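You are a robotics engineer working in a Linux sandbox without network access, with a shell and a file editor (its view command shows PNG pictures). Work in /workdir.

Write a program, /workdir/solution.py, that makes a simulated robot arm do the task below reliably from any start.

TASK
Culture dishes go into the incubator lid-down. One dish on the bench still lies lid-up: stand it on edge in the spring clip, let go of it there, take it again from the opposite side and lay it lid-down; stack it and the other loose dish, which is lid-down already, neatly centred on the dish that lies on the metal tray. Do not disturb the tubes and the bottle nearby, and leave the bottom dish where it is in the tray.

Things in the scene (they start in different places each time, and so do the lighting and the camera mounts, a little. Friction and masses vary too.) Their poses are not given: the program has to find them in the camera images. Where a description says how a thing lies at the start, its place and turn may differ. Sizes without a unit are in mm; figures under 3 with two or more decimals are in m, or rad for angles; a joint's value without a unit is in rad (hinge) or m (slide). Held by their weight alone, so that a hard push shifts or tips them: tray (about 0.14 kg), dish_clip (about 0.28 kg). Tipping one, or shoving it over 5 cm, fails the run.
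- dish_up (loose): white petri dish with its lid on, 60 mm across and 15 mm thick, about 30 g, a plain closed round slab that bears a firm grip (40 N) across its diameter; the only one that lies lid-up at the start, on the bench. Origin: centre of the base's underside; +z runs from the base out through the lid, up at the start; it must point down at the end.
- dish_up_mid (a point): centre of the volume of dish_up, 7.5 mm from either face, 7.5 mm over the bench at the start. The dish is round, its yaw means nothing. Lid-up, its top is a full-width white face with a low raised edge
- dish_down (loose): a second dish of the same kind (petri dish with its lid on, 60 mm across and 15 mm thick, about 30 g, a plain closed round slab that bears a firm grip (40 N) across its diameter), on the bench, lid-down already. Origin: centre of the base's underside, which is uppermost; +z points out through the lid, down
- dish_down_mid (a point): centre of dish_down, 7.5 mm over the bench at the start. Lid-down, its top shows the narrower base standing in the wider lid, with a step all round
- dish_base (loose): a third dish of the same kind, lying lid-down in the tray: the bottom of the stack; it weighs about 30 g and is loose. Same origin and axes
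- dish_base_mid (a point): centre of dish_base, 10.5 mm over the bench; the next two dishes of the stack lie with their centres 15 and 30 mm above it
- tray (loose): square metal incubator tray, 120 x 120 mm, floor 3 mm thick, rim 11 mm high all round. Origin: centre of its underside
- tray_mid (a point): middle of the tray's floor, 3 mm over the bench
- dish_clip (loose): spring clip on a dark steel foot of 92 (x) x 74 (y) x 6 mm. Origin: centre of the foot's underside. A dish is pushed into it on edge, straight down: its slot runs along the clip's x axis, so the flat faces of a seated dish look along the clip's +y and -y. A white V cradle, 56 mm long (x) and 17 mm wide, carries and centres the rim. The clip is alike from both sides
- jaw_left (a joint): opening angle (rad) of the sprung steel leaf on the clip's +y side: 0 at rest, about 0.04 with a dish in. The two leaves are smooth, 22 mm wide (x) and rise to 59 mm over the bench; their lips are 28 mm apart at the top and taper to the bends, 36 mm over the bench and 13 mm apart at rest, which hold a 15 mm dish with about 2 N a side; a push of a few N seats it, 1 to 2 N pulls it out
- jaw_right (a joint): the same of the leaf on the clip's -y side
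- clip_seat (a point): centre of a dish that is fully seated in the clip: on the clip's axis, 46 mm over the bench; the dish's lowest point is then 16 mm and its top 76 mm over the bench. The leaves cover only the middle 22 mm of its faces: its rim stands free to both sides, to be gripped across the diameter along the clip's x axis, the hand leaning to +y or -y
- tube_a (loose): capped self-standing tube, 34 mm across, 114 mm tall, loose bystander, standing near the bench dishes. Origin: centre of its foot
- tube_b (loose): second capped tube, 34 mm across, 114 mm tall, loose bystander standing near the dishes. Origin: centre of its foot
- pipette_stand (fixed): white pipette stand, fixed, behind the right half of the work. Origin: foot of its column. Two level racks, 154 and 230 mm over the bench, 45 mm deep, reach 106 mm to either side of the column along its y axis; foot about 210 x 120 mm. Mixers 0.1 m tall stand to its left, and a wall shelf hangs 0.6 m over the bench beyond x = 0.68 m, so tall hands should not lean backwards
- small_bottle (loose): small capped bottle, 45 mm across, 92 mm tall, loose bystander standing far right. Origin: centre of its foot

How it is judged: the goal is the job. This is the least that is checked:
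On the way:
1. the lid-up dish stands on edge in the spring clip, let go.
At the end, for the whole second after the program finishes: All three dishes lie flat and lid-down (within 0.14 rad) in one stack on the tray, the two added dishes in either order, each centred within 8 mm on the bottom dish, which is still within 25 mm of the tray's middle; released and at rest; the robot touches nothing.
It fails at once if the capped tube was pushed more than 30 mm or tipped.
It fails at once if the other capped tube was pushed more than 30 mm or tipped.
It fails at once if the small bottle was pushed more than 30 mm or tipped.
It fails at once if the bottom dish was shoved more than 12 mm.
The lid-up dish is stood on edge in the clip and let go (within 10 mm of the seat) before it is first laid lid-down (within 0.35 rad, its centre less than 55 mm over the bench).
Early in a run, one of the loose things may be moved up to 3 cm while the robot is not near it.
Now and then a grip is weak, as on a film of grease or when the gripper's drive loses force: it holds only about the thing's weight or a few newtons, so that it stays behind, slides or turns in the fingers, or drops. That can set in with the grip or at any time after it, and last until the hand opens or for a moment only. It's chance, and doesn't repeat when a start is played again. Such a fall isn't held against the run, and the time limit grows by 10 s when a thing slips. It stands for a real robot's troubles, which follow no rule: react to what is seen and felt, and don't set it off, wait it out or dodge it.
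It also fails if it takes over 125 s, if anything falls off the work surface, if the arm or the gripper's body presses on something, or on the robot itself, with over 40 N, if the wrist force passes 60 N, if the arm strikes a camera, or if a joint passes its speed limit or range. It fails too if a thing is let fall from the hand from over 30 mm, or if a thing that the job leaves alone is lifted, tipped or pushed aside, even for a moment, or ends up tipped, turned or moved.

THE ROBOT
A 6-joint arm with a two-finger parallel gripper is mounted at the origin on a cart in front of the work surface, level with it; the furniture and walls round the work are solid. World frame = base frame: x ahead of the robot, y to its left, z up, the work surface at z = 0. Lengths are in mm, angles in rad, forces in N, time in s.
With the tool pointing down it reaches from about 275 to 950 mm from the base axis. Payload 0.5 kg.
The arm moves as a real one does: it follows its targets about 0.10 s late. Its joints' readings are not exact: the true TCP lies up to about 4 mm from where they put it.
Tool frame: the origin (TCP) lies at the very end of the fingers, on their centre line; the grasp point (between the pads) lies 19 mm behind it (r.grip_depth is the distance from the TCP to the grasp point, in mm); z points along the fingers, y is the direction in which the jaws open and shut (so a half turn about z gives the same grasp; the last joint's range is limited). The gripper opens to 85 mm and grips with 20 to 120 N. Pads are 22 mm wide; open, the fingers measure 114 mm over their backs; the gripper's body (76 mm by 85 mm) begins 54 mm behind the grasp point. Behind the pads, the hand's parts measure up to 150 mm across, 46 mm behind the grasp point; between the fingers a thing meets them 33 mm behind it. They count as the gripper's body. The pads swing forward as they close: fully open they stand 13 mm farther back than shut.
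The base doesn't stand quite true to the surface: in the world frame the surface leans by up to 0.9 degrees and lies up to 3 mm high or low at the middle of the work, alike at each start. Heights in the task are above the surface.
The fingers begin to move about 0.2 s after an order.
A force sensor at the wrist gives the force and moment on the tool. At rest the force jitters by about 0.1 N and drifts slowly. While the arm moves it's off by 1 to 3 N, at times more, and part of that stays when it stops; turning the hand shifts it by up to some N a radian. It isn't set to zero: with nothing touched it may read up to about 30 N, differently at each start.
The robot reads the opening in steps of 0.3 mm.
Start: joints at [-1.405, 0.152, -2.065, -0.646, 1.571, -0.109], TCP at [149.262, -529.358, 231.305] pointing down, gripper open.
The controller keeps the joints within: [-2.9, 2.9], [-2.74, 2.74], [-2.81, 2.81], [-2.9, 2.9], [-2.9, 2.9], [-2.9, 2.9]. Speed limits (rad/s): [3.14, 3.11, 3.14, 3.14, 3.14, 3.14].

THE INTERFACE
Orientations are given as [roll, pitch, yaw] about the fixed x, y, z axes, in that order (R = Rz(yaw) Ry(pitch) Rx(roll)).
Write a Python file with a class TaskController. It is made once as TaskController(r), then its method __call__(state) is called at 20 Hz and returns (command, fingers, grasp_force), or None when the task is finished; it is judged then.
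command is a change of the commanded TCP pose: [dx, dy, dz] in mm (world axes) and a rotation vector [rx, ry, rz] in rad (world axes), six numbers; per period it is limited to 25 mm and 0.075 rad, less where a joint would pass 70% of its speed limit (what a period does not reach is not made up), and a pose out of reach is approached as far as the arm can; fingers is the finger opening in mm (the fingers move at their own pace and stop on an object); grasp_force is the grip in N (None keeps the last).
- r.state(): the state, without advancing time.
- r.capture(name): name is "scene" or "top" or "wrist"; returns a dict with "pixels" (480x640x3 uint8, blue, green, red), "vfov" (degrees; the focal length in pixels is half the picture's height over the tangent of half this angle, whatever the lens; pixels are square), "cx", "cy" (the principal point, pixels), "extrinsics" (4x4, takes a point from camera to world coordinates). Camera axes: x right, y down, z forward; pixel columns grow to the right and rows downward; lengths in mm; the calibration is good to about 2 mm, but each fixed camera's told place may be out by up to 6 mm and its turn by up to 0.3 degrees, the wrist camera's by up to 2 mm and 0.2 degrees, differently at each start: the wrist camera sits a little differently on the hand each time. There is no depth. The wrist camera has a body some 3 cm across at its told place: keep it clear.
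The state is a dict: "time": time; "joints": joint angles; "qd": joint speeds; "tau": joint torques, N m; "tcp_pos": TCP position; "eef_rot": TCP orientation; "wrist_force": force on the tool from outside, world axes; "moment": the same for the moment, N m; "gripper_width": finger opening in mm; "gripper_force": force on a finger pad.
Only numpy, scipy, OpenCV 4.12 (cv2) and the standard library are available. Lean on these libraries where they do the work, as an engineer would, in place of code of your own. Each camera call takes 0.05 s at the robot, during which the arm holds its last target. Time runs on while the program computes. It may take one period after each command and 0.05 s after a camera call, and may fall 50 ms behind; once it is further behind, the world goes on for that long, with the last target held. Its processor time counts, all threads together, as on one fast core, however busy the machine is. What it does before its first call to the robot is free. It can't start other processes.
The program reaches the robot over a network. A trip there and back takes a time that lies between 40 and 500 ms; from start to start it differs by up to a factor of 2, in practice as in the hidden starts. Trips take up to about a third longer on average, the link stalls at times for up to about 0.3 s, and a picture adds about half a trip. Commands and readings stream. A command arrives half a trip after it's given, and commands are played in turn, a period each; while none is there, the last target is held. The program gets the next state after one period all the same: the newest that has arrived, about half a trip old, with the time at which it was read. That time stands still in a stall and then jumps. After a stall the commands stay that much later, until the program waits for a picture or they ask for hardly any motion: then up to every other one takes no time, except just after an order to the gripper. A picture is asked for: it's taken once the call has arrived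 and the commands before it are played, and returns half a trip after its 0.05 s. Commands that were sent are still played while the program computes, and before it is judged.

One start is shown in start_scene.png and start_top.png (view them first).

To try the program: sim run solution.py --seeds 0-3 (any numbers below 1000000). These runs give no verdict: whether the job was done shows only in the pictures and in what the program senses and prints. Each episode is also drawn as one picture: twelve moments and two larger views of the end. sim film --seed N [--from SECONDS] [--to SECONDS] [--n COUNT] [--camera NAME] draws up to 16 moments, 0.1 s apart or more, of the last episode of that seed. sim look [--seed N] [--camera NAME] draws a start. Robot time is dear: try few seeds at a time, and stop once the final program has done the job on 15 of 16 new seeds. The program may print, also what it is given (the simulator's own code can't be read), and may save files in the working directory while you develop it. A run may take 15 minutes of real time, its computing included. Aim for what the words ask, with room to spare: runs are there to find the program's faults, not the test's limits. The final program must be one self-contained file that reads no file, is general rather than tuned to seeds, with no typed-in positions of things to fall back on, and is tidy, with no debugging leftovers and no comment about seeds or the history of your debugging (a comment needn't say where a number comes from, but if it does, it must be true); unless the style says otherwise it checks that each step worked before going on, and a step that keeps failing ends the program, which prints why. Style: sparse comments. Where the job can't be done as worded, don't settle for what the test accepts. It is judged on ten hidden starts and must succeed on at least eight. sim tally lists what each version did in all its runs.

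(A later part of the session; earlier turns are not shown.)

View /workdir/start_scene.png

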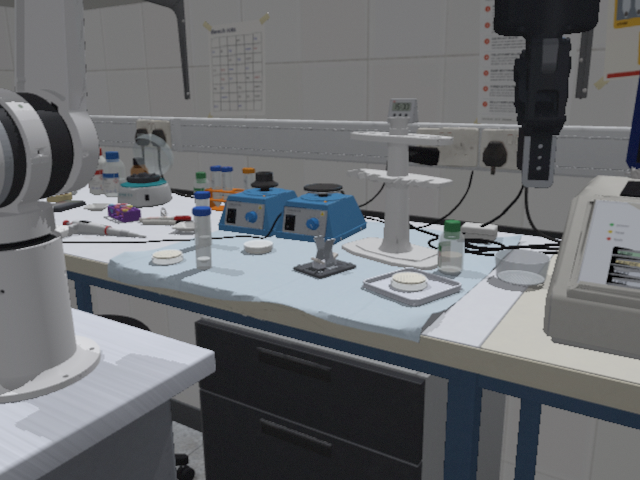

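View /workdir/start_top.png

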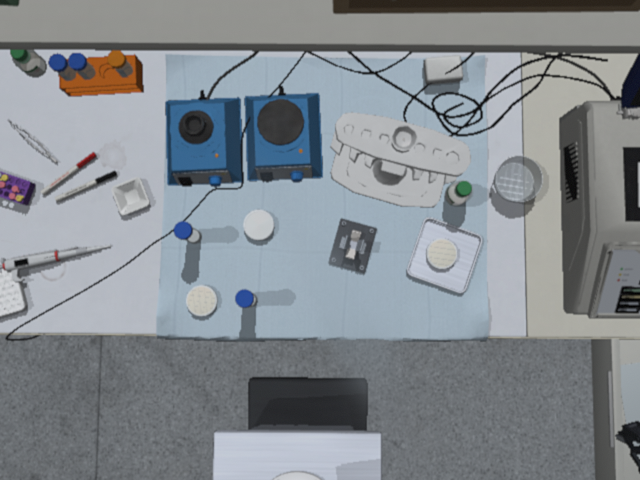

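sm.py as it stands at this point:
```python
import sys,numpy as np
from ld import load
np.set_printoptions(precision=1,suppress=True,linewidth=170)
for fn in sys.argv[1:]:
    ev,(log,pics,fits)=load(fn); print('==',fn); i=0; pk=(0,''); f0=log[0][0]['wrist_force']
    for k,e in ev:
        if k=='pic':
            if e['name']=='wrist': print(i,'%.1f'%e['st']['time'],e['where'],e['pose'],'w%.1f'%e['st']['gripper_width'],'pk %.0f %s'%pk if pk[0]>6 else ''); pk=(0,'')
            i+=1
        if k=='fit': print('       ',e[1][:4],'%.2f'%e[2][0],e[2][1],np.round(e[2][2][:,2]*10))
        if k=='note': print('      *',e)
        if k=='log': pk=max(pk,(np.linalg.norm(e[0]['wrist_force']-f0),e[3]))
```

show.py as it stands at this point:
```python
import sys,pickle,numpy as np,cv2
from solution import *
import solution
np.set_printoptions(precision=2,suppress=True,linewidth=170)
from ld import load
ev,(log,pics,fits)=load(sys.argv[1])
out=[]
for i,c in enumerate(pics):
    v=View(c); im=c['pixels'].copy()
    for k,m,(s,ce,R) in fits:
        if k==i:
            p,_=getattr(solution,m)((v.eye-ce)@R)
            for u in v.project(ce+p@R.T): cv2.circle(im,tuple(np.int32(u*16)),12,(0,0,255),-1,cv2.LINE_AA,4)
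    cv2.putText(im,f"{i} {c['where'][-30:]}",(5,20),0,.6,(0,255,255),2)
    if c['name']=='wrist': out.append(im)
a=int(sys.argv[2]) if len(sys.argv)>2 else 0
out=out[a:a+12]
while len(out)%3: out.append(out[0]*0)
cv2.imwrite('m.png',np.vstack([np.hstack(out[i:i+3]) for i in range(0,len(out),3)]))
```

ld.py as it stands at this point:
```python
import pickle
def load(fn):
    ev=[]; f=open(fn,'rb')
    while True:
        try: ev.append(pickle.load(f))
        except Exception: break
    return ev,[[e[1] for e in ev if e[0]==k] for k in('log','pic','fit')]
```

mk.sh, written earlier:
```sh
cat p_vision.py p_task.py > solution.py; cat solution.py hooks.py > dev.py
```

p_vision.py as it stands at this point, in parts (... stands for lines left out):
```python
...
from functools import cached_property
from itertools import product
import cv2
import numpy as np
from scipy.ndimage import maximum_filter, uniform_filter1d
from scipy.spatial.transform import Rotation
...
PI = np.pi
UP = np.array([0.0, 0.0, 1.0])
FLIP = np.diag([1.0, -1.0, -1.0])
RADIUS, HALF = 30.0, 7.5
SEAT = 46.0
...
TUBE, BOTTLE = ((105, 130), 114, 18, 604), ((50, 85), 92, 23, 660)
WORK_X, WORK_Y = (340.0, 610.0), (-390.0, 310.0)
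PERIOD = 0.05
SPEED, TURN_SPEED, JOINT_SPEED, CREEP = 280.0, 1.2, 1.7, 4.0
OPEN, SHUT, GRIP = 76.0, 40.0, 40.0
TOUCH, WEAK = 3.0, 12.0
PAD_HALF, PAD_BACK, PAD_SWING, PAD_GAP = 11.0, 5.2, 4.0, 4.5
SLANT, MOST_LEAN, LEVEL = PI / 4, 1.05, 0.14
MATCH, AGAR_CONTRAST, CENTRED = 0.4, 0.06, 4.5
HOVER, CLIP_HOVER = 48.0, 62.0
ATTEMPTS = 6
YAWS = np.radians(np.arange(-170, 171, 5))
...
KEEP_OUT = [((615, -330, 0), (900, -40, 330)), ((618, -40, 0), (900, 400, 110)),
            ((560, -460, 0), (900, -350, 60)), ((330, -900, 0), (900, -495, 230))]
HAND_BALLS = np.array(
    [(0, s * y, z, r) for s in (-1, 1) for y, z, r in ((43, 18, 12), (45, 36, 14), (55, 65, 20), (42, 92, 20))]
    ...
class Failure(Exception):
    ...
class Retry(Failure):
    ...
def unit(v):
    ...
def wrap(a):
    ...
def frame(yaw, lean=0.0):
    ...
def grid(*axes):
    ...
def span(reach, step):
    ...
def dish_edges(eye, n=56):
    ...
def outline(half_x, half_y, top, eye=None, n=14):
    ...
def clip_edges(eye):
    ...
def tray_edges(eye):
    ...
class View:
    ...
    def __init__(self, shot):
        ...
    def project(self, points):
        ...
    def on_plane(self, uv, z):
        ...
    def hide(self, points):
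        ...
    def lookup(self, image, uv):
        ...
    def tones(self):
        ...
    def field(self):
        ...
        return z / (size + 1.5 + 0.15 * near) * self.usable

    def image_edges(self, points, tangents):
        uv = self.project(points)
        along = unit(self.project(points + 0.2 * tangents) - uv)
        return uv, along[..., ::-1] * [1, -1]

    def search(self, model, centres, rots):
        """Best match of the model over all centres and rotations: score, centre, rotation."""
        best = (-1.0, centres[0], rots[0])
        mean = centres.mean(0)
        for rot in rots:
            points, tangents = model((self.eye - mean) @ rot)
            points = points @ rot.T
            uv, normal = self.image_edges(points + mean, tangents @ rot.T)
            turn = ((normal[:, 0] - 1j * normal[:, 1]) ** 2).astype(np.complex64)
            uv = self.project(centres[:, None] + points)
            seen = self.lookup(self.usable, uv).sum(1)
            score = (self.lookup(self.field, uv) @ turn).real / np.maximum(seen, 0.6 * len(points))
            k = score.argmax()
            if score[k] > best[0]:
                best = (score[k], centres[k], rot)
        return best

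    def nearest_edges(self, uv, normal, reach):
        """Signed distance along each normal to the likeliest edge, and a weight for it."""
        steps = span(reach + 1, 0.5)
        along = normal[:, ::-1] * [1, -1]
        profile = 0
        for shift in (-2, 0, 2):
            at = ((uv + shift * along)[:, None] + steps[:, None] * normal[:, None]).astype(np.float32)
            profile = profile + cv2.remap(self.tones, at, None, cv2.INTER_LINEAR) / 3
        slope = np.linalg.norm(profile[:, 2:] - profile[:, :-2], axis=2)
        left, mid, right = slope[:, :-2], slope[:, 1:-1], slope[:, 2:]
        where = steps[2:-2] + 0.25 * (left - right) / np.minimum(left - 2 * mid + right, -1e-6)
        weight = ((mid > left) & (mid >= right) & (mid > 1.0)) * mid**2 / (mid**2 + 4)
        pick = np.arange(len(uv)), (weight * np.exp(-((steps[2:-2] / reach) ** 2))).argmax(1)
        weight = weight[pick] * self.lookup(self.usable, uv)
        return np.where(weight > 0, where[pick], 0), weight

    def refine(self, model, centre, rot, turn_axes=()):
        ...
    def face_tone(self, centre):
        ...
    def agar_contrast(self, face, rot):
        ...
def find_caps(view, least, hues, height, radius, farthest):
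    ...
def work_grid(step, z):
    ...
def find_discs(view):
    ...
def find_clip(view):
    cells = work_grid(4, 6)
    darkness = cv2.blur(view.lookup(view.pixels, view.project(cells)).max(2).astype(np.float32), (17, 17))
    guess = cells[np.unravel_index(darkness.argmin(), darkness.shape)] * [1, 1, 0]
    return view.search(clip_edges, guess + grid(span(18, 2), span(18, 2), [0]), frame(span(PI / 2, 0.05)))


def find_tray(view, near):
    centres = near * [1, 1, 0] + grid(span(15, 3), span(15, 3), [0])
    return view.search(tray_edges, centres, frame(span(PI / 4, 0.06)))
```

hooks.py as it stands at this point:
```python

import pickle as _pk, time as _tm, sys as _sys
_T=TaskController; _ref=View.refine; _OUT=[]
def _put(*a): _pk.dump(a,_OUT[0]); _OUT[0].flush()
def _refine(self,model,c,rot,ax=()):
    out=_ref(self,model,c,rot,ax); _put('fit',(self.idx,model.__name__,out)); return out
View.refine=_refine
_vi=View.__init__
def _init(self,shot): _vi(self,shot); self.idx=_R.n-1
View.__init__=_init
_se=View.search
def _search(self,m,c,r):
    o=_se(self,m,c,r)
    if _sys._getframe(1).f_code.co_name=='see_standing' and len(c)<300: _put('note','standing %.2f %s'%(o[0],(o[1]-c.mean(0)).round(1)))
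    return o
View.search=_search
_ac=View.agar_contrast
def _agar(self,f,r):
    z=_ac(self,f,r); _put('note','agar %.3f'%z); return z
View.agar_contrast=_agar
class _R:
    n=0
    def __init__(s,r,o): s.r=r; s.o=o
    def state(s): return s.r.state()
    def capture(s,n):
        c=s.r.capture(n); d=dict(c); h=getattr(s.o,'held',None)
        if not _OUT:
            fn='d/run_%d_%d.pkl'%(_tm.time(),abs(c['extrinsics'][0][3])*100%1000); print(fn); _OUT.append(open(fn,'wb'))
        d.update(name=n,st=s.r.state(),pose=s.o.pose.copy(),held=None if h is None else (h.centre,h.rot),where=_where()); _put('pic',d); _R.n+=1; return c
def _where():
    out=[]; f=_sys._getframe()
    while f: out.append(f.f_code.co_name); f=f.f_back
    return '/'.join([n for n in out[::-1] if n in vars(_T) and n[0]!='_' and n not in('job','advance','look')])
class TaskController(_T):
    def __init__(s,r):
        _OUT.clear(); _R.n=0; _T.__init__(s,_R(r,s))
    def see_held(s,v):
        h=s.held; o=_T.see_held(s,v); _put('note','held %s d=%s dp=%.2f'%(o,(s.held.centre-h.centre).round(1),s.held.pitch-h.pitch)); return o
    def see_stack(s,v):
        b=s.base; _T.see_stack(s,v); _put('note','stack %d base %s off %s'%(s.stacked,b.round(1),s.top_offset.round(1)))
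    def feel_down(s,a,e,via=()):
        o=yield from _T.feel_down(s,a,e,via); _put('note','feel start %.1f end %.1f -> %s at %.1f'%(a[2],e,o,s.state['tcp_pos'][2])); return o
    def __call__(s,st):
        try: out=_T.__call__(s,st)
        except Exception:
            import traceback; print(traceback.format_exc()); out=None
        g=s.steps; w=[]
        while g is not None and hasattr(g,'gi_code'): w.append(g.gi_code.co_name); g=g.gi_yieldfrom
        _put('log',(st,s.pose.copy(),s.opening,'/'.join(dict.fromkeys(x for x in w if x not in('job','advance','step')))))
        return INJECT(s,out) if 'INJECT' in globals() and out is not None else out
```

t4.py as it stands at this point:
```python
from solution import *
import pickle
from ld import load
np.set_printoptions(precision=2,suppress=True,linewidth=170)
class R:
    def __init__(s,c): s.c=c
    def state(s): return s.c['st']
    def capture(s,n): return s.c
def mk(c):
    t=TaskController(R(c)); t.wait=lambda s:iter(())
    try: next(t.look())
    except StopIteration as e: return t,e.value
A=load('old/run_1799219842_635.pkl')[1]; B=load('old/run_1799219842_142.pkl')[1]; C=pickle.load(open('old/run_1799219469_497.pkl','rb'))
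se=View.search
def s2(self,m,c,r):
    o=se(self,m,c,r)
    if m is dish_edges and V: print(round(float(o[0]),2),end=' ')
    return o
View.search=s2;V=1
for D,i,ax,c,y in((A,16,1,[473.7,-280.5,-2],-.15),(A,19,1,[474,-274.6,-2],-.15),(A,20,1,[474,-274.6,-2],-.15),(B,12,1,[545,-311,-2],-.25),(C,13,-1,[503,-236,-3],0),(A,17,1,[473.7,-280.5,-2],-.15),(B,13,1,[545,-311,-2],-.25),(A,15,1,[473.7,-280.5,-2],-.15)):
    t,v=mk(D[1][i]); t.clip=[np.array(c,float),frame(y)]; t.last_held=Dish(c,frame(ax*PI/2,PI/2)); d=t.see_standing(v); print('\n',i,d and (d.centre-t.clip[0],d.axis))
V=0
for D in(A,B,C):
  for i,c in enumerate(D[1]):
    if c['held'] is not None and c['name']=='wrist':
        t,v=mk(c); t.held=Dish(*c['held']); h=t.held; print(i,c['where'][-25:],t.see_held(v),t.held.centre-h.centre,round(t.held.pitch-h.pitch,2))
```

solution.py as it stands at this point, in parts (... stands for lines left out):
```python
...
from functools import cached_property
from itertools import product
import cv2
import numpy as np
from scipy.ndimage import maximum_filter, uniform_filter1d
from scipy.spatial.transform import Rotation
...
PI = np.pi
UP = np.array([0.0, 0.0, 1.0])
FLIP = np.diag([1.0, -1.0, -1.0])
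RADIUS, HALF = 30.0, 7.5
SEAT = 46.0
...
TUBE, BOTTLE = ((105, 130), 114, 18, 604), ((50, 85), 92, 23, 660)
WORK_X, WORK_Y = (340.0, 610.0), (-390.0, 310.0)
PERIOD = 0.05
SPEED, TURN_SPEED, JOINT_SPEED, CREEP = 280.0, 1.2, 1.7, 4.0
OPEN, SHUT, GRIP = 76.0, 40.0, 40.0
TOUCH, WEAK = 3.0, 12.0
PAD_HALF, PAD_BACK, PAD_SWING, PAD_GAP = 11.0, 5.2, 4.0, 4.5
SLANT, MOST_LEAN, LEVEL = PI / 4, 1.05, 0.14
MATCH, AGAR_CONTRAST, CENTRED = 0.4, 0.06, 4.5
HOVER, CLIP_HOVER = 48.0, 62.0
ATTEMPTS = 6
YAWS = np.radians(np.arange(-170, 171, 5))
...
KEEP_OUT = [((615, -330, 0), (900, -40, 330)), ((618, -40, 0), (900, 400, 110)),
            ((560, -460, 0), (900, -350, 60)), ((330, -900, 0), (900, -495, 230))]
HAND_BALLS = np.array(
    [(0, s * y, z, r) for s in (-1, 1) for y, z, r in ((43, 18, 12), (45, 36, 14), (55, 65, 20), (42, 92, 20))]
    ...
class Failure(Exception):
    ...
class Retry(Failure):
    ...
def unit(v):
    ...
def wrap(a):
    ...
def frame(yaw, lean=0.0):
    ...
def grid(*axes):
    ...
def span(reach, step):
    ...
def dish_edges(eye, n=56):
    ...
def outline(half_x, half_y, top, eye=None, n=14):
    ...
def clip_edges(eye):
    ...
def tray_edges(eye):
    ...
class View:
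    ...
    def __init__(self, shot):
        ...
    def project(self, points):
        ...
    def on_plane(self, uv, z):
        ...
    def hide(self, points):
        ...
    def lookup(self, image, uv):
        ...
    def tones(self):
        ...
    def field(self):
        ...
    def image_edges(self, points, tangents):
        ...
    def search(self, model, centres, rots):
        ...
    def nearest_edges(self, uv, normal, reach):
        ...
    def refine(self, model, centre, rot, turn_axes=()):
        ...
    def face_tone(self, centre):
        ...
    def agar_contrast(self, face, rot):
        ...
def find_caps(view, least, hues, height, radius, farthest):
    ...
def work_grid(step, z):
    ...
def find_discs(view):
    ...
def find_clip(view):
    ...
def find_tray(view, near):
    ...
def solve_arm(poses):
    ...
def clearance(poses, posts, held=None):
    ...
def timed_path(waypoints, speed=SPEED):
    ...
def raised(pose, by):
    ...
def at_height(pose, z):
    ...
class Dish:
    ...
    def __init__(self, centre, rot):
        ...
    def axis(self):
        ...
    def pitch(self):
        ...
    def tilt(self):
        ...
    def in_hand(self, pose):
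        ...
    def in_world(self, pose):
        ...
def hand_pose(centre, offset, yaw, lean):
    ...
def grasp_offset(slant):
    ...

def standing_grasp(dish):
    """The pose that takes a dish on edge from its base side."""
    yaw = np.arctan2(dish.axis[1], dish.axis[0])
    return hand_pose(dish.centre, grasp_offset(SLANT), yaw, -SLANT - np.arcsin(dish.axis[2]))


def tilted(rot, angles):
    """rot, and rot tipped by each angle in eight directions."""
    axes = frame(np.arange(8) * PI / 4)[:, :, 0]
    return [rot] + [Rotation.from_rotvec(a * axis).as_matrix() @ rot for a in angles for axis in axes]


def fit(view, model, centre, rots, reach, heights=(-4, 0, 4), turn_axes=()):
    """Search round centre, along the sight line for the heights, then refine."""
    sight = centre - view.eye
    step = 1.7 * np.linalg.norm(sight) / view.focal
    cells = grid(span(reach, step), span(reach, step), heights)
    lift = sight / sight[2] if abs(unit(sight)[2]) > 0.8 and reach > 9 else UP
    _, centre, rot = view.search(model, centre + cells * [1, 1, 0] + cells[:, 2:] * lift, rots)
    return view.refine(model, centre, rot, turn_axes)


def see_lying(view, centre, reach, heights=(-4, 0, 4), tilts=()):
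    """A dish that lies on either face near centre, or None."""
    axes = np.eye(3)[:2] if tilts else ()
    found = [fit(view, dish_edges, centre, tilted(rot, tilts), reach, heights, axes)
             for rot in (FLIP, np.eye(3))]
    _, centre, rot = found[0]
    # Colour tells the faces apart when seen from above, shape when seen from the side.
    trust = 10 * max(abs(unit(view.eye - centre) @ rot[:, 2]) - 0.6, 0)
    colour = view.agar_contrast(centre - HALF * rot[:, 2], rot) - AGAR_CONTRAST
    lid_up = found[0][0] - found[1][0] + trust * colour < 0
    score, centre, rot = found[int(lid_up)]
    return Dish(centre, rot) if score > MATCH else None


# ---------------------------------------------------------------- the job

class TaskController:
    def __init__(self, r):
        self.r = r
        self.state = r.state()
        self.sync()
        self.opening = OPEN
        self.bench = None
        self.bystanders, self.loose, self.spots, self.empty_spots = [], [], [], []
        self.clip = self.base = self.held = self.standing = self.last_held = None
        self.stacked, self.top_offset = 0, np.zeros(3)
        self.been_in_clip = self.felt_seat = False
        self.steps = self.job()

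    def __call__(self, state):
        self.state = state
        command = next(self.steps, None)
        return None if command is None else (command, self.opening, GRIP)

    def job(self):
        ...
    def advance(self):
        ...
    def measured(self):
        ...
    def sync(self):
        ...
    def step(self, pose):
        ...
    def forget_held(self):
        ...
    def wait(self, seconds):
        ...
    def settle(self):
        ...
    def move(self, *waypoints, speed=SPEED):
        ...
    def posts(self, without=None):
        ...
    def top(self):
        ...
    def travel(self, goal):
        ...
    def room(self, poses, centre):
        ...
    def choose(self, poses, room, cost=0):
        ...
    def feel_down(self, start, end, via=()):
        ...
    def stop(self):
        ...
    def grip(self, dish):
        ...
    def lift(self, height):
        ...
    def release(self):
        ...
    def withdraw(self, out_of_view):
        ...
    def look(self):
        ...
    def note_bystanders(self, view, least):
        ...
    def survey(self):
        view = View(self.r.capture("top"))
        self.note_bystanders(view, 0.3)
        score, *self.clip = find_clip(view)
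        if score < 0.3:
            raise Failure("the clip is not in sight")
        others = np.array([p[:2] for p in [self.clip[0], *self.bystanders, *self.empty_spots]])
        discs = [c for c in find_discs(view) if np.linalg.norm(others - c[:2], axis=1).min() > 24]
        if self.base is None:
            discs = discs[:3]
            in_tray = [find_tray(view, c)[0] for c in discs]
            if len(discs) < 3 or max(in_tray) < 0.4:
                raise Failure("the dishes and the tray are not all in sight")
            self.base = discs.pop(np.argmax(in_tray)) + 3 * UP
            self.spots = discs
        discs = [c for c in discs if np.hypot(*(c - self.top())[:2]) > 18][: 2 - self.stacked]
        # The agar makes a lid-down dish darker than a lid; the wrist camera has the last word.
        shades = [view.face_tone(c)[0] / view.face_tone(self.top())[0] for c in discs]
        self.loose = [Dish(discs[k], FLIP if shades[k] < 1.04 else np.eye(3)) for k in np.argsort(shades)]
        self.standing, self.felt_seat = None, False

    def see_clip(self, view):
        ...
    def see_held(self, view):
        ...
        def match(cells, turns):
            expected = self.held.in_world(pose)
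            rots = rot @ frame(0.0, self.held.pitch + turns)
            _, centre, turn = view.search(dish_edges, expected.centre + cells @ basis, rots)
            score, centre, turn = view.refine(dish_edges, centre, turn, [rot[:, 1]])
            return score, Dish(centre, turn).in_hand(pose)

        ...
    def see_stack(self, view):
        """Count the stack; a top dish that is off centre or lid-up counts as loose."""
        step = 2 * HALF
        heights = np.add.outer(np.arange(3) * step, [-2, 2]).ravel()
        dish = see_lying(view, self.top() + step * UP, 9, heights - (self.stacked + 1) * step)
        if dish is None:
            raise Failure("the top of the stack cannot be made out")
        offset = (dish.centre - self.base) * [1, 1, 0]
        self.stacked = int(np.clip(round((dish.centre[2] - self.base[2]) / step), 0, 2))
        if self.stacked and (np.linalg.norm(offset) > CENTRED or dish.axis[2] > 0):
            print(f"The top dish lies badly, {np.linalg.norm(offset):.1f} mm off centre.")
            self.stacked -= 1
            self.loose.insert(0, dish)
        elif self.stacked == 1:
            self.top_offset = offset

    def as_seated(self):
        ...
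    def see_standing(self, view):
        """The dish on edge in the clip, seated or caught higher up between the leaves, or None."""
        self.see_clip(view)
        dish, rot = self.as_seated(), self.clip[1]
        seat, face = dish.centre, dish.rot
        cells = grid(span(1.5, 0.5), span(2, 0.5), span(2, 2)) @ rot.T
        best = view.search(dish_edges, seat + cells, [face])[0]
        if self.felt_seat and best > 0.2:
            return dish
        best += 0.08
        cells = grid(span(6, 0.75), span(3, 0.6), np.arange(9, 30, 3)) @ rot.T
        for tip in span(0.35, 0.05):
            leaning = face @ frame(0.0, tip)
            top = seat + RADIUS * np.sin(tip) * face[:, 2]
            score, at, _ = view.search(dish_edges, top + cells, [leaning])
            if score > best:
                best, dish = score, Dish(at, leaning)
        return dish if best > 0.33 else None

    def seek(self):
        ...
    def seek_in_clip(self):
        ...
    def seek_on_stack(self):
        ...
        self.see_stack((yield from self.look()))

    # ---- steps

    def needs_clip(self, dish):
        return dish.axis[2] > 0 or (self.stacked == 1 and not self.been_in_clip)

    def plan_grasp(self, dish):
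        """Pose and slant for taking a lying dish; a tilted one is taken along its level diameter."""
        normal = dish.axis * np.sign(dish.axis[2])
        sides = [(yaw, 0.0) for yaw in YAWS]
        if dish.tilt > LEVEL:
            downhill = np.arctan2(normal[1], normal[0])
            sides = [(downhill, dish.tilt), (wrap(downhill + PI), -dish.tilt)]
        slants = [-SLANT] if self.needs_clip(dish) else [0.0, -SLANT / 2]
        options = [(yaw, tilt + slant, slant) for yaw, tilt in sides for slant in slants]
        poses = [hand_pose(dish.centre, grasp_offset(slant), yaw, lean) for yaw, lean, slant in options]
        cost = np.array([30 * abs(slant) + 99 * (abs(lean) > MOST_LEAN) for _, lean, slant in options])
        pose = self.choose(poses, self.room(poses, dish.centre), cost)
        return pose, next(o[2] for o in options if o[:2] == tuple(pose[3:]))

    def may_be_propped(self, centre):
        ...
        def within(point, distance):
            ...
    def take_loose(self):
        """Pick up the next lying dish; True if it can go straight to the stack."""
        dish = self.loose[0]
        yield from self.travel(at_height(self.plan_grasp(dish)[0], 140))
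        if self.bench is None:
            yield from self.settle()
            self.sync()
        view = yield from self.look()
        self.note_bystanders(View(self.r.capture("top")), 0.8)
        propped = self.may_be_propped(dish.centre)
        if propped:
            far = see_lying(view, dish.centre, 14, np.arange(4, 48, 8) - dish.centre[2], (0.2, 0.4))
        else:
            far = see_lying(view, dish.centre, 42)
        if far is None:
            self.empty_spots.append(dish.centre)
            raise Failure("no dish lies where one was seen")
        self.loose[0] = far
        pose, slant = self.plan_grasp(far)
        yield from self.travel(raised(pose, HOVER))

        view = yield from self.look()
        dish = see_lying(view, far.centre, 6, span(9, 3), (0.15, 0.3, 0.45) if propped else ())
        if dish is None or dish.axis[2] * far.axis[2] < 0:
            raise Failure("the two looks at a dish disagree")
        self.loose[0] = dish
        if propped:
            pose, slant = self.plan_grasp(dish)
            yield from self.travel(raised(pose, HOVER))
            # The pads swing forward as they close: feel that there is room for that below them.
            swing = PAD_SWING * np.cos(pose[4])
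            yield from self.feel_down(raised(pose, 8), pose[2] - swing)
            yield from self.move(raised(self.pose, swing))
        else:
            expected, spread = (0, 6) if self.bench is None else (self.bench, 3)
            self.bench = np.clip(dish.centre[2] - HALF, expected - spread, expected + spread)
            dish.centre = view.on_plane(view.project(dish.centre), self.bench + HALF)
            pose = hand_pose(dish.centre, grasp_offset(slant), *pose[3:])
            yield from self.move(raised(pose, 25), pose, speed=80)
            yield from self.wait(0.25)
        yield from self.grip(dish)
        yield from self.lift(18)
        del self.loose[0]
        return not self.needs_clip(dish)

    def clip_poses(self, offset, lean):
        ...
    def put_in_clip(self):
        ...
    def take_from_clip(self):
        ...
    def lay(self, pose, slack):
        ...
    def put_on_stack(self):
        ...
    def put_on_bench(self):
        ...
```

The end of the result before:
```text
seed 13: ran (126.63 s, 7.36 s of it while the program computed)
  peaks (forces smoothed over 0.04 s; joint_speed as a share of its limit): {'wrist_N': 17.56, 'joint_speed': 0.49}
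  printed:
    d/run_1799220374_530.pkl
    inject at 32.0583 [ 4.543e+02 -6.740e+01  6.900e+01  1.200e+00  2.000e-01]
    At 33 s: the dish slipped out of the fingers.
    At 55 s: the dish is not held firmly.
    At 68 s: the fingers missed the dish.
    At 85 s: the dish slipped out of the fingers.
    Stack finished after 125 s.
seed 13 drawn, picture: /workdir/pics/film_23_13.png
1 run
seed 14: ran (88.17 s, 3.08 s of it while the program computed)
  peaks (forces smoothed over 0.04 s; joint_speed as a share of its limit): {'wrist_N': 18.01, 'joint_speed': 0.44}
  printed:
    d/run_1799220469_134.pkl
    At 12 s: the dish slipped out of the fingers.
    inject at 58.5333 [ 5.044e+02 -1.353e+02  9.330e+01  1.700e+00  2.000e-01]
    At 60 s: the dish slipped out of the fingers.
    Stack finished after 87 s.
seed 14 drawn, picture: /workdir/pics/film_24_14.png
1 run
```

```bash
cd /workdir; f=d/run_1799220374_530.pkl; python3 sm.py $f | sed -n '/^10 /,$p'; python3 show.py $f 8; python3 sm.py d/run_1799220469_134.pkl | tail -42
```

View /workdir/m.png

```text
10 30.8 take_loose/lift [531.7 113.8  26.4   0.9  -0.8] w57.3 pk 7 take_loose/lift/move
        dish 0.98 [525.5 104.8  24. ] [-0. -0. 10.]
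      * held False d=[ 0.3 -1.1 -0.7] dp=0.00
12 38.8 take_loose [ 459.4 -180.3  140.     0.5   -0.8] w75.9 
        dish 0.80 [ 446.7 -192.4    4.6] [  2.  -1. -10.]
        dish 0.69 [ 443.5 -191.1   20. ] [-1. -1. 10.]
      * agar 0.009
14 41.8 take_loose [ 451.8 -183.8   71.2    0.7   -1. ] w75.9 
        dish 0.69 [ 444.5 -192.6   10.3] [  3.   0. -10.]
        dish 0.74 [ 443.5 -193.3   10.9] [-1.  1. 10.]
      * agar 0.003
      * feel start 20.0 end 9.2 -> False at 10.1
15 50.7 take_loose/lift [ 452.3 -186.    30.     0.7   -0.8] w54.9 pk 8 take_loose/grip
        dish 0.60 [ 444.6 -192.8   28.5] [-0. -0. 10.]
        dish 1.00 [ 447.  -191.5   22.7] [-0. -0. 10.]
      * held True d=[-0.8 -1.8 -6.8] dp=0.03
      * feel start 21.2 end 16.4 -> False at 17.3
16 57.1 take_loose [ 452.3 -186.   140.     0.7   -0.8] w75.9 
        dish 0.70 [ 445.6 -192.6    8.7] [  2.   1. -10.]
        dish 0.71 [ 442.9 -193.3   19.4] [-1.  1. 10.]
      * agar -0.014
18 60.1 take_loose [ 451.7 -185.9   68.5    0.7   -0.8] w75.9 
        dish 0.71 [ 445.5 -192.7    8.1] [  3.   1. -10.]
        dish 0.65 [ 443.  -193.5   15.2] [-0. -2. 10.]
      * agar 0.000
      * feel start 26.2 end 15.8 -> False at 16.8
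20 74.0 take_loose [ 457.9 -178.8  140.     0.5   -0.8] w75.9 pk 14 take_loose/grip
        dish 0.62 [ 443.1 -191.     9.4] [  2.   0. -10.]
        dish 0.97 [ 443.4 -191.     6.4] [-0. -0. 10.]
      * agar -0.032
22 77.0 take_loose [ 453.3 -185.3   55.5    0.5   -0.8] w75.9 
        dish 0.85 [ 443.6 -190.9    3. ] [  0.   0. -10.]
        dish 1.00 [ 443.3 -191.     5.7] [-0. -0. 10.]
      * agar 0.019
      * feel start 14.8 end 4.0 -> False at 4.9
23 88.3 take_loose [ 453.2 -185.2  140.     0.5   -0.8] w75.9 
        dish 0.71 [ 443.  -189.5    8.3] [  2.   1. -10.]
        dish 0.98 [ 443.2 -189.4    6. ] [-0. -0. 10.]
      * agar -0.005
25 91.5 take_loose [ 453.1 -183.7   55.1    0.5   -0.8] w75.9 
        dish 0.66 [ 442.8 -189.3    7.8] [  3.   0. -10.]
        dish 1.00 [ 443.1 -189.3    5.6] [-0. -0. 10.]
      * agar -0.025
      * feel start 14.7 end 3.9 -> False at 4.8
26 100.3 take_loose/lift [ 453.  -183.6   24.7    0.5   -0.8] w57.3 
        dish 0.98 [ 443.8 -189.8   22.8] [-0. -0. 10.]
      * held False d=[ 0.3 -1.  -0.6] dp=0.00
27 104.5 put_in_clip [ 532.9 -187.2   96.3   -1.7    0.8] w57.3 
        clip 0.84 [ 529.  -188.2   -0.5] [ 0.  0. 10.]
        dish 0.82 [ 532.2 -185.9  108.2] [ -1. -10.  -0.]
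      * held False d=[-0.2 -0.   0.5] dp=0.00
      * feel start 39.8 end 31.3 -> True at 35.6
28 112.1 take_from_clip [ 529.1 -187.1   96.1   -1.7   -0.8] w75.9 pk 15 put_in_clip/release
        clip 0.96 [ 530.9 -185.    -0.9] [ 0.  0. 10.]
      * standing 0.53 [-0.1 -1.  -0. ]
29 116.8 take_from_clip/lift [ 531.  -183.9   88.6   -1.7   -0.8] w57.0 
        dish 0.81 [ 529.9 -186.1   98.8] [ -1. -10.  -0.]
      * held False d=[ 0.8 -0.6 -1. ] dp=0.00
30 119.5 put_on_stack [476.1 -31.8  97.3  -1.8   0.8] w57.0 
        dish 0.84 [473.4 -39.7  94.2] [  0.   0. -10.]
      * held False d=[-1.   0.1 -0.7] dp=0.00
        dish 0.84 [472.2 -42.8  24.4] [  0.   0. -10.]
      * feel start 46.0 end 38.0 -> True at 42.7
31 125.0 put_on_stack [476.1 -31.8  97.3  -1.8   0.8] w75.9 pk 15 put_on_stack/lay/release
        dish 0.86 [472.4 -43.4  39.2] [  0.   0. -10.]
        dish 0.60 [472.1 -44.3  41.2] [ 0.  0. 10.]
      * agar 0.131
      * stack 2 base [471.2 -42.7   9.4] off [ 1.  -0.1  0. ]
        dish 0.97 [488.6  59.9   7.4] [ 0.  0. 10.]
      * agar 0.009
12 37.7 take_loose [483.7  70.3  56.5   2.   -0.8] w75.9 
        dish 0.62 [488.8  60.6   8.8] [  0.   0. -10.]
        dish 0.99 [488.9  60.    6.5] [ 0.  0. 10.]
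      * agar 0.012
13 41.8 take_loose/lift [484.1  70.4  25.6   2.   -0.8] w57.6 pk 14 take_loose/grip
        dish 0.98 [489.8  60.2  24. ] [-0.  0. 10.]
      * held False d=[ 0.  -0.6 -0.3] dp=0.00
14 44.9 put_in_clip [ 507.4 -216.9   96.3    1.7    0.8] w57.6 
        clip 0.71 [ 511.6 -229.4   -0.4] [ 0.  0. 10.]
        dish 0.81 [ 508.2 -216.1  109.2] [-2. 10.  0.]
      * held False d=[-0.3 -0.1  1.1] dp=0.00
      * feel start 39.3 end 30.8 -> True at 35.3
15 52.7 take_from_clip [ 511.7 -230.5   96.1    1.7   -0.8] w75.9 pk 9 put_in_clip/release
        clip 1.00 [ 511.9 -232.2   -2. ] [ 0.  0. 10.]
      * standing 0.47 [-0.2  1.  -2. ]
16 57.5 take_from_clip/lift [ 512.  -233.3   87.5    1.7   -0.8] w58.3 pk 9 take_from_clip/grip
        dish 0.65 [ 512.2 -229.8   96. ] [-2. 10. -0.]
      * held False d=[ 0.2 -1.  -1.8] dp=0.00
18 65.8 take_loose [ 511.  -142.5  140.     1.1   -0. ] w75.9 
        dish 0.89 [ 512.2 -153.1   10. ] [ -0.   1. -10.]
        dish 0.67 [ 512.1 -155.9    8.7] [0. 5. 9.]
      * agar 0.132
20 69.1 take_loose [ 512.2 -153.1   49.8    1.1   -0. ] w75.9 
        dish 0.82 [ 512.5 -153.6   10.3] [ -0.   2. -10.]
        dish 0.45 [ 511.8 -154.5    9.4] [ 2.  2. 10.]
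      * agar 0.136
      * feel start 10.3 end -1.7 -> False at -0.8
21 78.8 take_loose/lift [ 512.2 -152.2   20.3    1.8   -0.2] w57.9 
        dish 0.84 [ 513.2 -153.    27.9] [ -0.   2. -10.]
      * held False d=[-0.1 -1.4 -0. ] dp=0.00
22 80.4 put_on_stack [ 509.2 -120.7   86.6    1.7    0. ] w57.9 
        dish 0.87 [ 510.1 -120.3   94.6] [  0.  -0. -10.]
      * held False d=[-0.  -0.   0.1] dp=0.00
        dish 0.76 [500.6 -59.2  23.1] [  0.   0. -10.]
      * feel start 34.1 end 26.1 -> True at 30.1
23 86.6 put_on_stack [ 509.2 -120.7   86.6    1.7    0. ] w75.9 pk 18 put_on_stack/lay/release
        dish 0.80 [499.4 -59.1  38. ] [  0.   0. -10.]
        dish 0.59 [499.2 -58.8  36.9] [ 0.  0. 10.]
      * agar 0.143
      * stack 2 base [499.4 -59.4   8.1] off [1.3 0.2 0. ]
```

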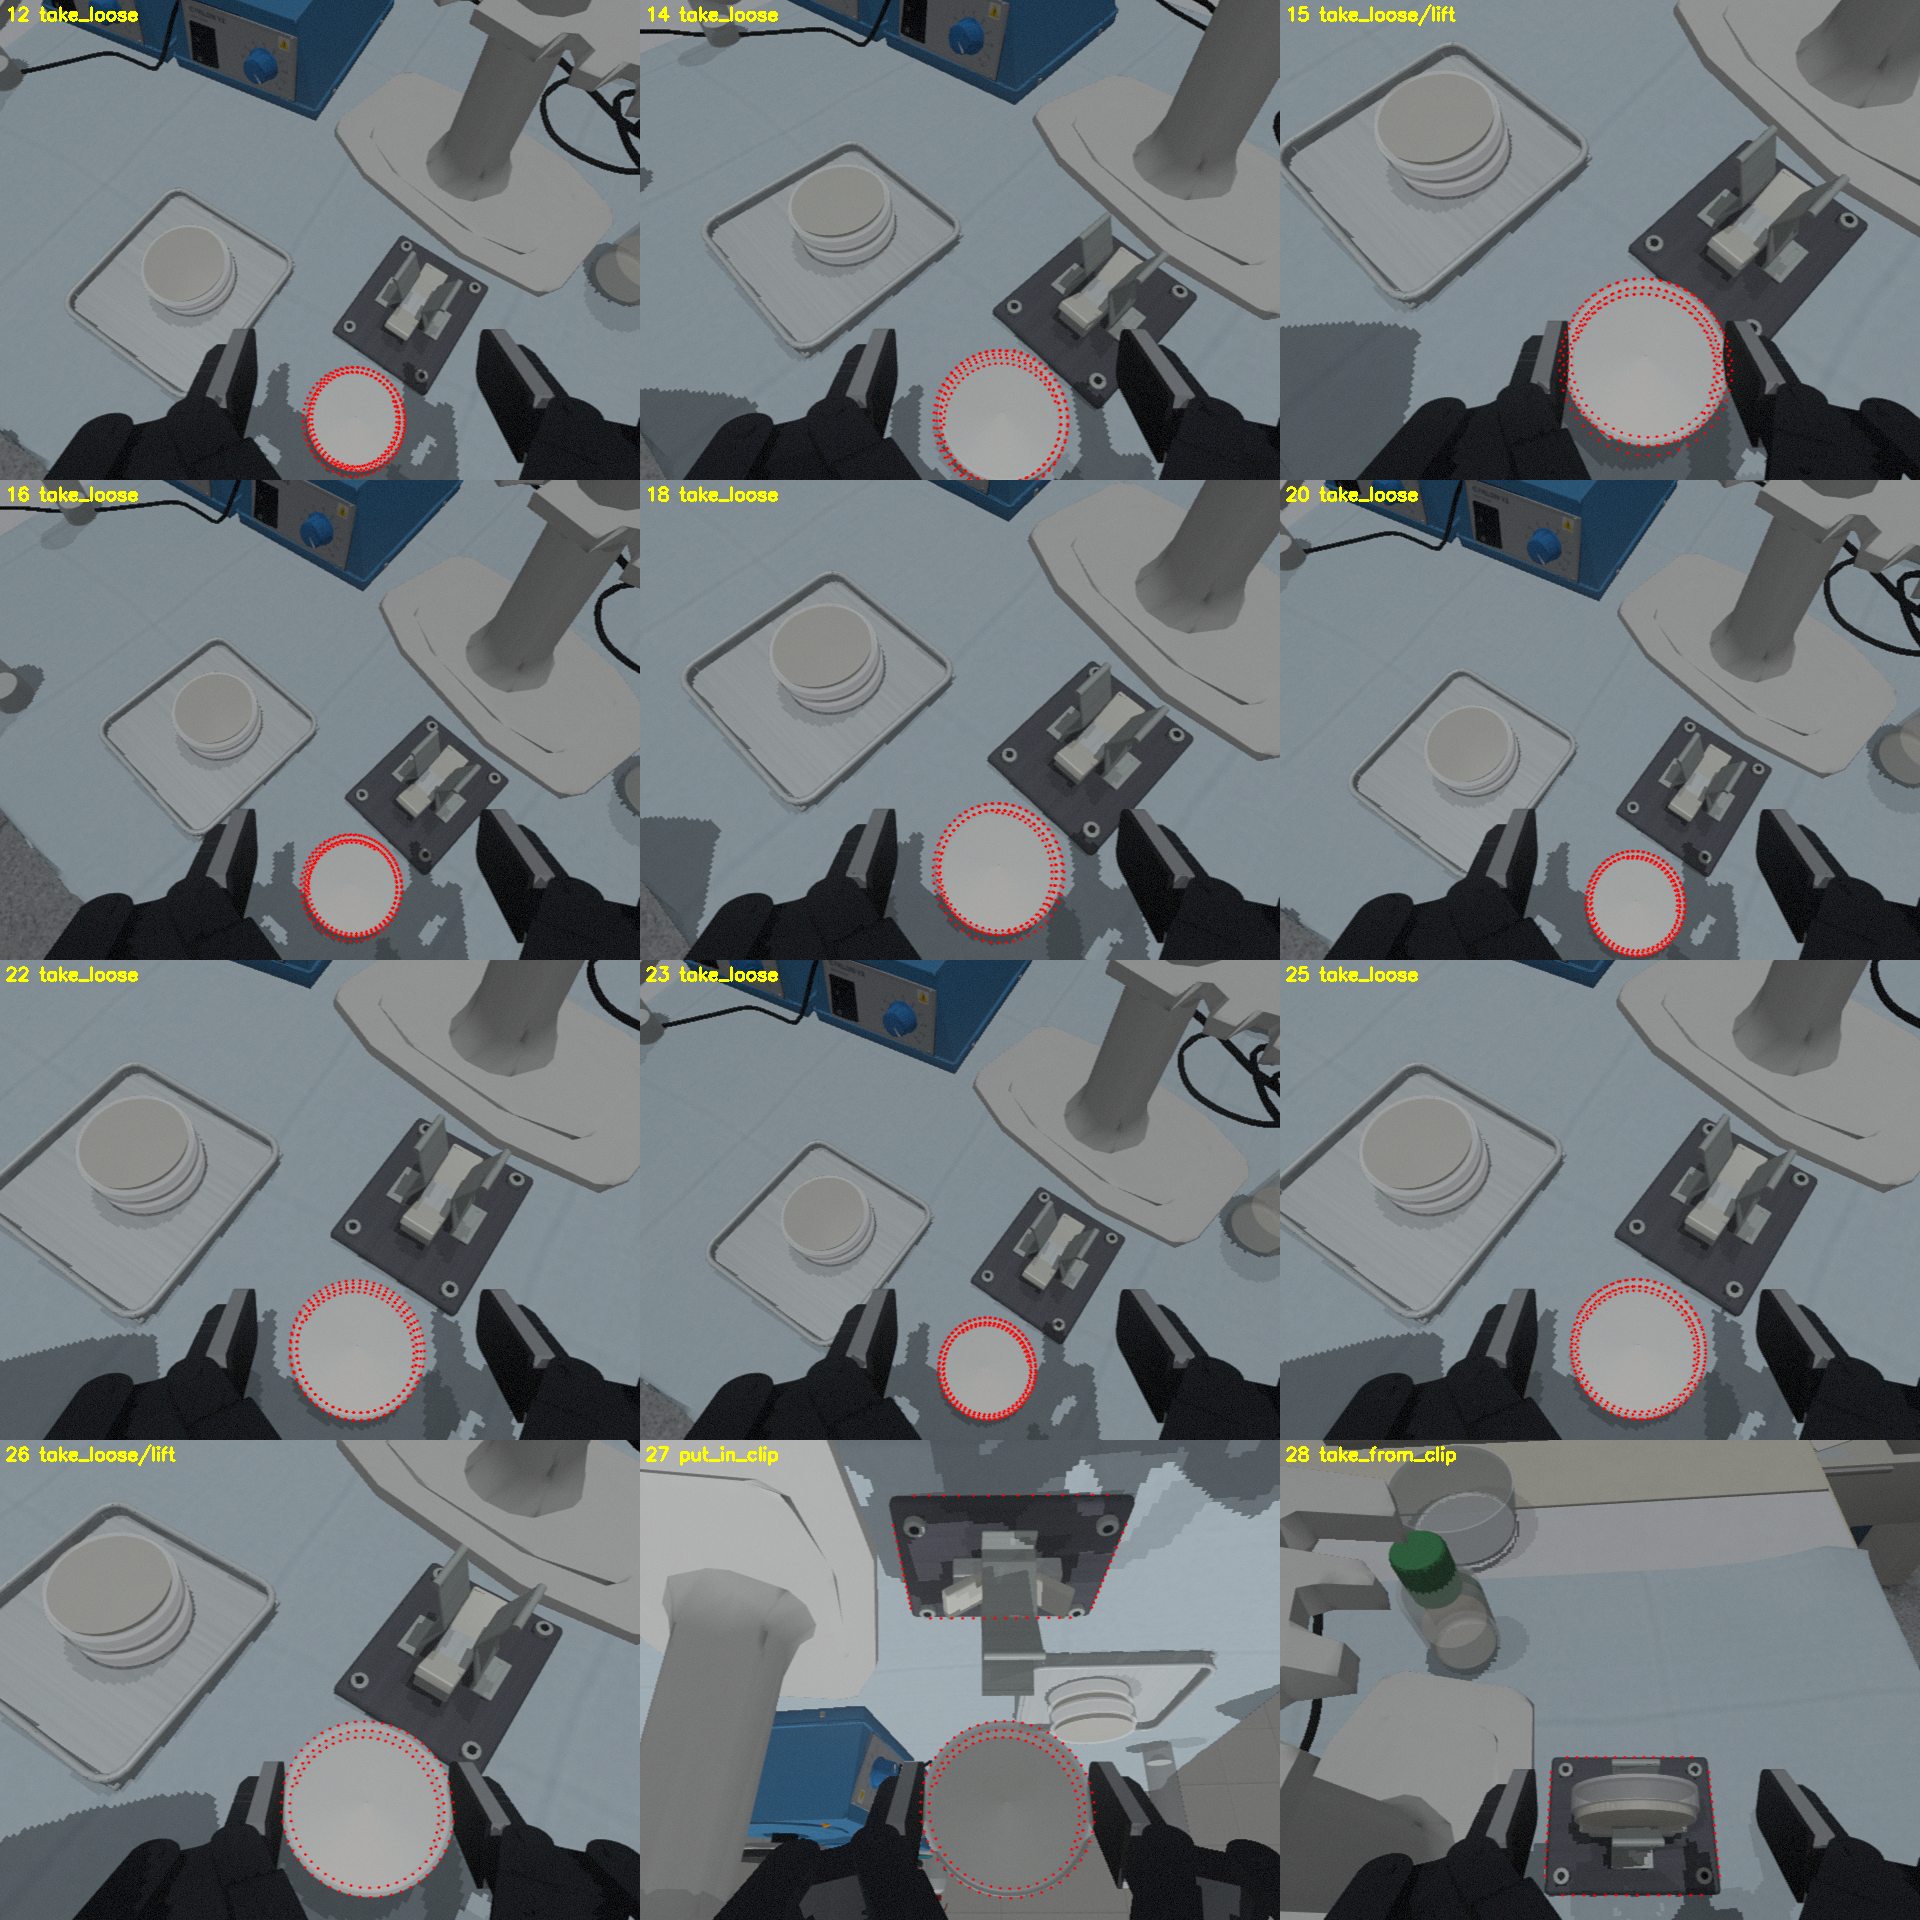

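```bash
cd /workdir; python3 - <<'E'
import re
s=open('p_vision.py').read()
a=s.index("    def search("); b=s.index("    def nearest_edges")
s=s[:a]+'''    def search(self, model, centres, rots):
        """For each rotation the best of the centres, as (score, centre, rotation); best first."""
        found = []
        mean = centres.mean(0)
        for rot in rots:
            points, tangents = model((self.eye - mean) @ rot)
            points = points @ rot.T
            _, normal = self.image_edges(points + mean, tangents @ rot.T)
            turn = ((normal[:, 0] - 1j * normal[:, 1]) ** 2).astype(np.complex64)
            uv = self.project(centres[:, None] + points)
            seen = self.lookup(self.usable, uv).sum(1)
            score = (self.lookup(self.field, uv) @ turn).real / np.maximum(seen, 0.6 * len(points))
            found.append((score.max(), centres[score.argmax()], rot))
        return sorted(found, key=lambda f: -f[0])

'''+s[b:]
s=s.replace("    return view.search(clip_edges, guess + grid(span(18, 2), span(18, 2), [0]), frame(span(PI / 2, 0.05)))","    centres = guess + grid(span(18, 2), span(18, 2), [0])\n    return view.search(clip_edges, centres, frame(span(PI / 2, 0.05)))[0]").replace("frame(span(PI / 4, 0.06)))","frame(span(PI / 4, 0.06)))[0]")
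open('p_vision.py','w').write(s)

s=open('p_task.py').read()
a=s.index("def tilted("); b=s.index("# ---------------------------------------------------------------- the job")
s=s[:a]+'''def fit(view, model, centre, rots, reach, heights=(-4, 0, 4), turn_axes=()):
    """Search round centre, then refine the best match."""
    step = 1.7 * np.linalg.norm(centre - view.eye) / view.focal
    _, centre, rot = view.search(model, centre + grid(span(reach, step), span(reach, step), heights), rots)[0]
    return view.refine(model, centre, rot, turn_axes)


def fit_propped(view, centre, rot, reach, bench):
    """Fit a dish that may lie flat on the bench, or raised and tilted."""
    centre = np.r_[centre[:2], bench + HALF]
    flat = fit(view, dish_edges, centre, [rot], reach, span(2, 2))
    if flat[0] > 0.9:
        return flat
    level = fit(view, dish_edges, centre, [rot], reach, np.arange(5, 41, 5))
    seen = max(flat, level, key=lambda f: f[0])[1]
    step = 1.5 * np.linalg.norm(seen - view.eye) / view.focal
    along = np.array([view.on_plane(view.project(seen), centre[2] + z) for z in np.arange(1, 40, 4)])
    centres = (along[:, None] + grid(span(3.5, step), span(3.5, step), [0])).reshape(-1, 3)
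    rots = [Rotation.from_rotvec(tilt * axis).as_matrix() @ rot
            for tilt in (0.15, 0.32, 0.5) for axis in frame(np.arange(8) * PI / 4)[:, :, 0]]
    tilted = [view.refine(dish_edges, at, turn, np.eye(3)[:2])
              for _, at, turn in view.search(dish_edges, centres, rots)[:8]]
    tilted = [(score - 0.03, at, turn) for score, at, turn in tilted
              if at[2] > centre[2] + RADIUS * np.hypot(*turn[:2, 2]) - 4]
    return max([flat, level, *tilted], key=lambda f: f[0])


def see_lying(view, fit_face):
    """The dish that fit_face finds, on whichever face suits it better, or None."""
    down, up = fit_face(FLIP), fit_face(np.eye(3))
    _, centre, rot = down
    # Colour tells the faces apart when seen from above, shape when seen from the side.
    trust = 10 * max(abs(unit(view.eye - centre) @ rot[:, 2]) - 0.6, 0)
    colour = view.agar_contrast(centre - HALF * rot[:, 2], rot) - AGAR_CONTRAST
    score, centre, rot = down if down[0] - up[0] + trust * colour > 0 else up
    return Dish(centre, rot) if score > MATCH else None


'''+s[b:]
s=s.replace('''        dish = see_lying(view, self.top() + step * UP, 9, heights - (self.stacked + 1) * step)''','''        dish = see_lying(view, lambda rot: fit(view, dish_edges, self.base, [rot], 10, heights))''')
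s=s.replace('''        if propped:
            far = see_lying(view, dish.centre, 14, np.arange(4, 48, 8) - dish.centre[2], (0.2, 0.4))
        else:
            far = see_lying(view, dish.centre, 42)
''','''        far = self.see_loose(view, 15 if propped else 42, propped)
''').replace('''        dish = see_lying(view, far.centre, 6, span(9, 3), (0.15, 0.3, 0.45) if propped else ())
''','''        dish = self.see_loose(view, 7, propped)
''')
s=s.replace('''    def see_stack(''','''    def see_loose(self, view, reach, propped):
        centre, bench = self.loose[0].centre, self.bench or 0.0
        if propped:
            return see_lying(view, lambda rot: fit_propped(view, centre, rot, reach, bench))
        centre = np.r_[centre[:2], bench + HALF]
        return see_lying(view, lambda rot: fit(view, dish_edges, centre, [rot], reach))

    def see_stack(''')
s=s.replace('''            _, centre, turn = view.search(dish_edges, expected.centre + cells @ basis, rots)
            score, centre, turn = view.refine(dish_edges, centre, turn, [rot[:, 1]])
''','''            found = view.search(dish_edges, expected.centre + cells @ basis, rots)[:6]
            score, centre, turn = max((view.refine(dish_edges, at, turn, [rot[:, 1]]) for _, at, turn in found),
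                                      key=lambda f: f[0])
''').replace("seat + cells, [face])[0]","seat + cells, [face])[0][0]").replace("top + cells, [leaning])","top + cells, [leaning])[0]")
s=s.replace('''            in_tray = [find_tray(view, c)[0] for c in discs]
            if len(discs) < 3 or max(in_tray) < 0.4:
                raise Failure("the dishes and the tray are not all in sight")
            self.base = discs.pop(np.argmax(in_tray)) + 3 * UP
''','''            trays = [find_tray(view, c) for c in discs]
            if len(discs) < 3 or max(t[0] for t in trays) < 0.4:
                raise Failure("the dishes and the tray are not all in sight")
            k = np.argmax([t[0] for t in trays])
            self.base = discs.pop(k) + 3 * UP
            self.tray = trays[k][1] - self.base, trays[k][2]
''').replace("self.clip = self.base = self.held","self.clip = self.base = self.tray = self.held")
s=s.replace('''        pose = self.choose(poses, self.room(poses, dish.centre), cost)
''','''        cost = cost + 40 * np.array([self.over_an_edge(p) for p in poses])
        pose = self.choose(poses, self.room(poses, dish.centre), cost)
''').replace('''    def plan_grasp(''','''    def over_an_edge(self, pose):
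        """Whether an open finger would come down on the tray's rim or the clip's foot."""
        tips = pose[:3] + grid([-11, 0, 11], [-46, -36, 36, 46], [PAD_BACK]) @ frame(*pose[3:]).T
        in_tray = np.abs((tips - self.base - self.tray[0]) @ self.tray[1])[:, :2].max(1)
        in_clip = np.abs((tips - self.clip[0]) @ self.clip[1])[:, :2]
        return (((np.abs(in_tray - 58) < 7) | (in_clip < [51, 42]).all(1)) & (tips[:, 2] < 14)).any()

    def plan_grasp(''')
open('p_task.py','w').write(s)
s=open('hooks.py').read().replace("(o[0],(o[1]-c.mean(0))","(o[0][0],(o[0][1]-c.mean(0))")
open('hooks.py','w').write(s)
E
sh mk.sh; cat > t7.py <<'E'
from solution import *
import time
from ld import load
np.set_printoptions(precision=2,suppress=True,linewidth=170)
class R:
    def __init__(s,c): s.c=c
    def state(s): return s.c['st']
def mk(c):
    r=R(c); r.capture=lambda n:c; t=TaskController(r); t.wait=lambda s:iter(())
    try: next(t.look())
    except StopIteration as e: return t,e.value
for fn,idx,c in(('d/run_1799220374_530.pkl',(12,14,16,18,20,22),[445,-189,7]),('d/run_1799220469_134.pkl',(18,20),[510,-150,7]),('old/run_1799220282_600.pkl',(15,16,18),[490,-73,7]),('old/run_1799219842_635.pkl',(26,27,29,32),[454,-114,7])):
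    pics=load(fn)[1][1]
    for i in idx:
        t,v=mk(pics[i]); t.loose=[Dish(c,FLIP)]; t.bench=-1.; t0=time.time(); d=t.see_loose(v,15 if pics[i]['pose'][2]>130 else 7,True); print(i,d.centre,d.axis,round(time.time()-t0,2))
E
python3 t7.py
```

```text
12 [ 445.86 -192.14    6.47] [0. 0. 1.] 0.2
14 [ 445.99 -192.36    5.59] [0. 0. 1.] 0.17
16 [ 445.72 -192.71    6.75] [0. 0. 1.] 0.15
18 [ 445.7  -192.69    6.27] [0. 0. 1.] 0.15
20 [ 443.41 -191.06    6.48] [0. 0. 1.] 0.15
22 [ 443.2  -190.98    5.99] [0. 0. 1.] 0.16
18 [ 512.19 -153.1    10.13] [-0.04  0.12 -0.99] 0.29
20 [ 512.56 -153.01   10.61] [-0.04  0.14 -0.99] 0.4
15 [490.52 -72.59  39.31] [ 0.  0. -1.] 0.52
16 [489.49 -74.05  37.46] [ 0.  0. -1.] 0.27
18 [490.05 -73.49  38.42] [ 0.01 -0.04 -1.  ] 0.37
26 [ 453.95 -115.96   40.7 ] [0. 0. 1.] 0.46
27 [ 455.75 -112.49   36.85] [0. 0. 1.] 0.26
29 [ 454.23 -114.62   40.35] [0. 0. 1.] 0.29
32 [ 456.83 -113.37   40.54] [0. 0. 1.] 0.4
```

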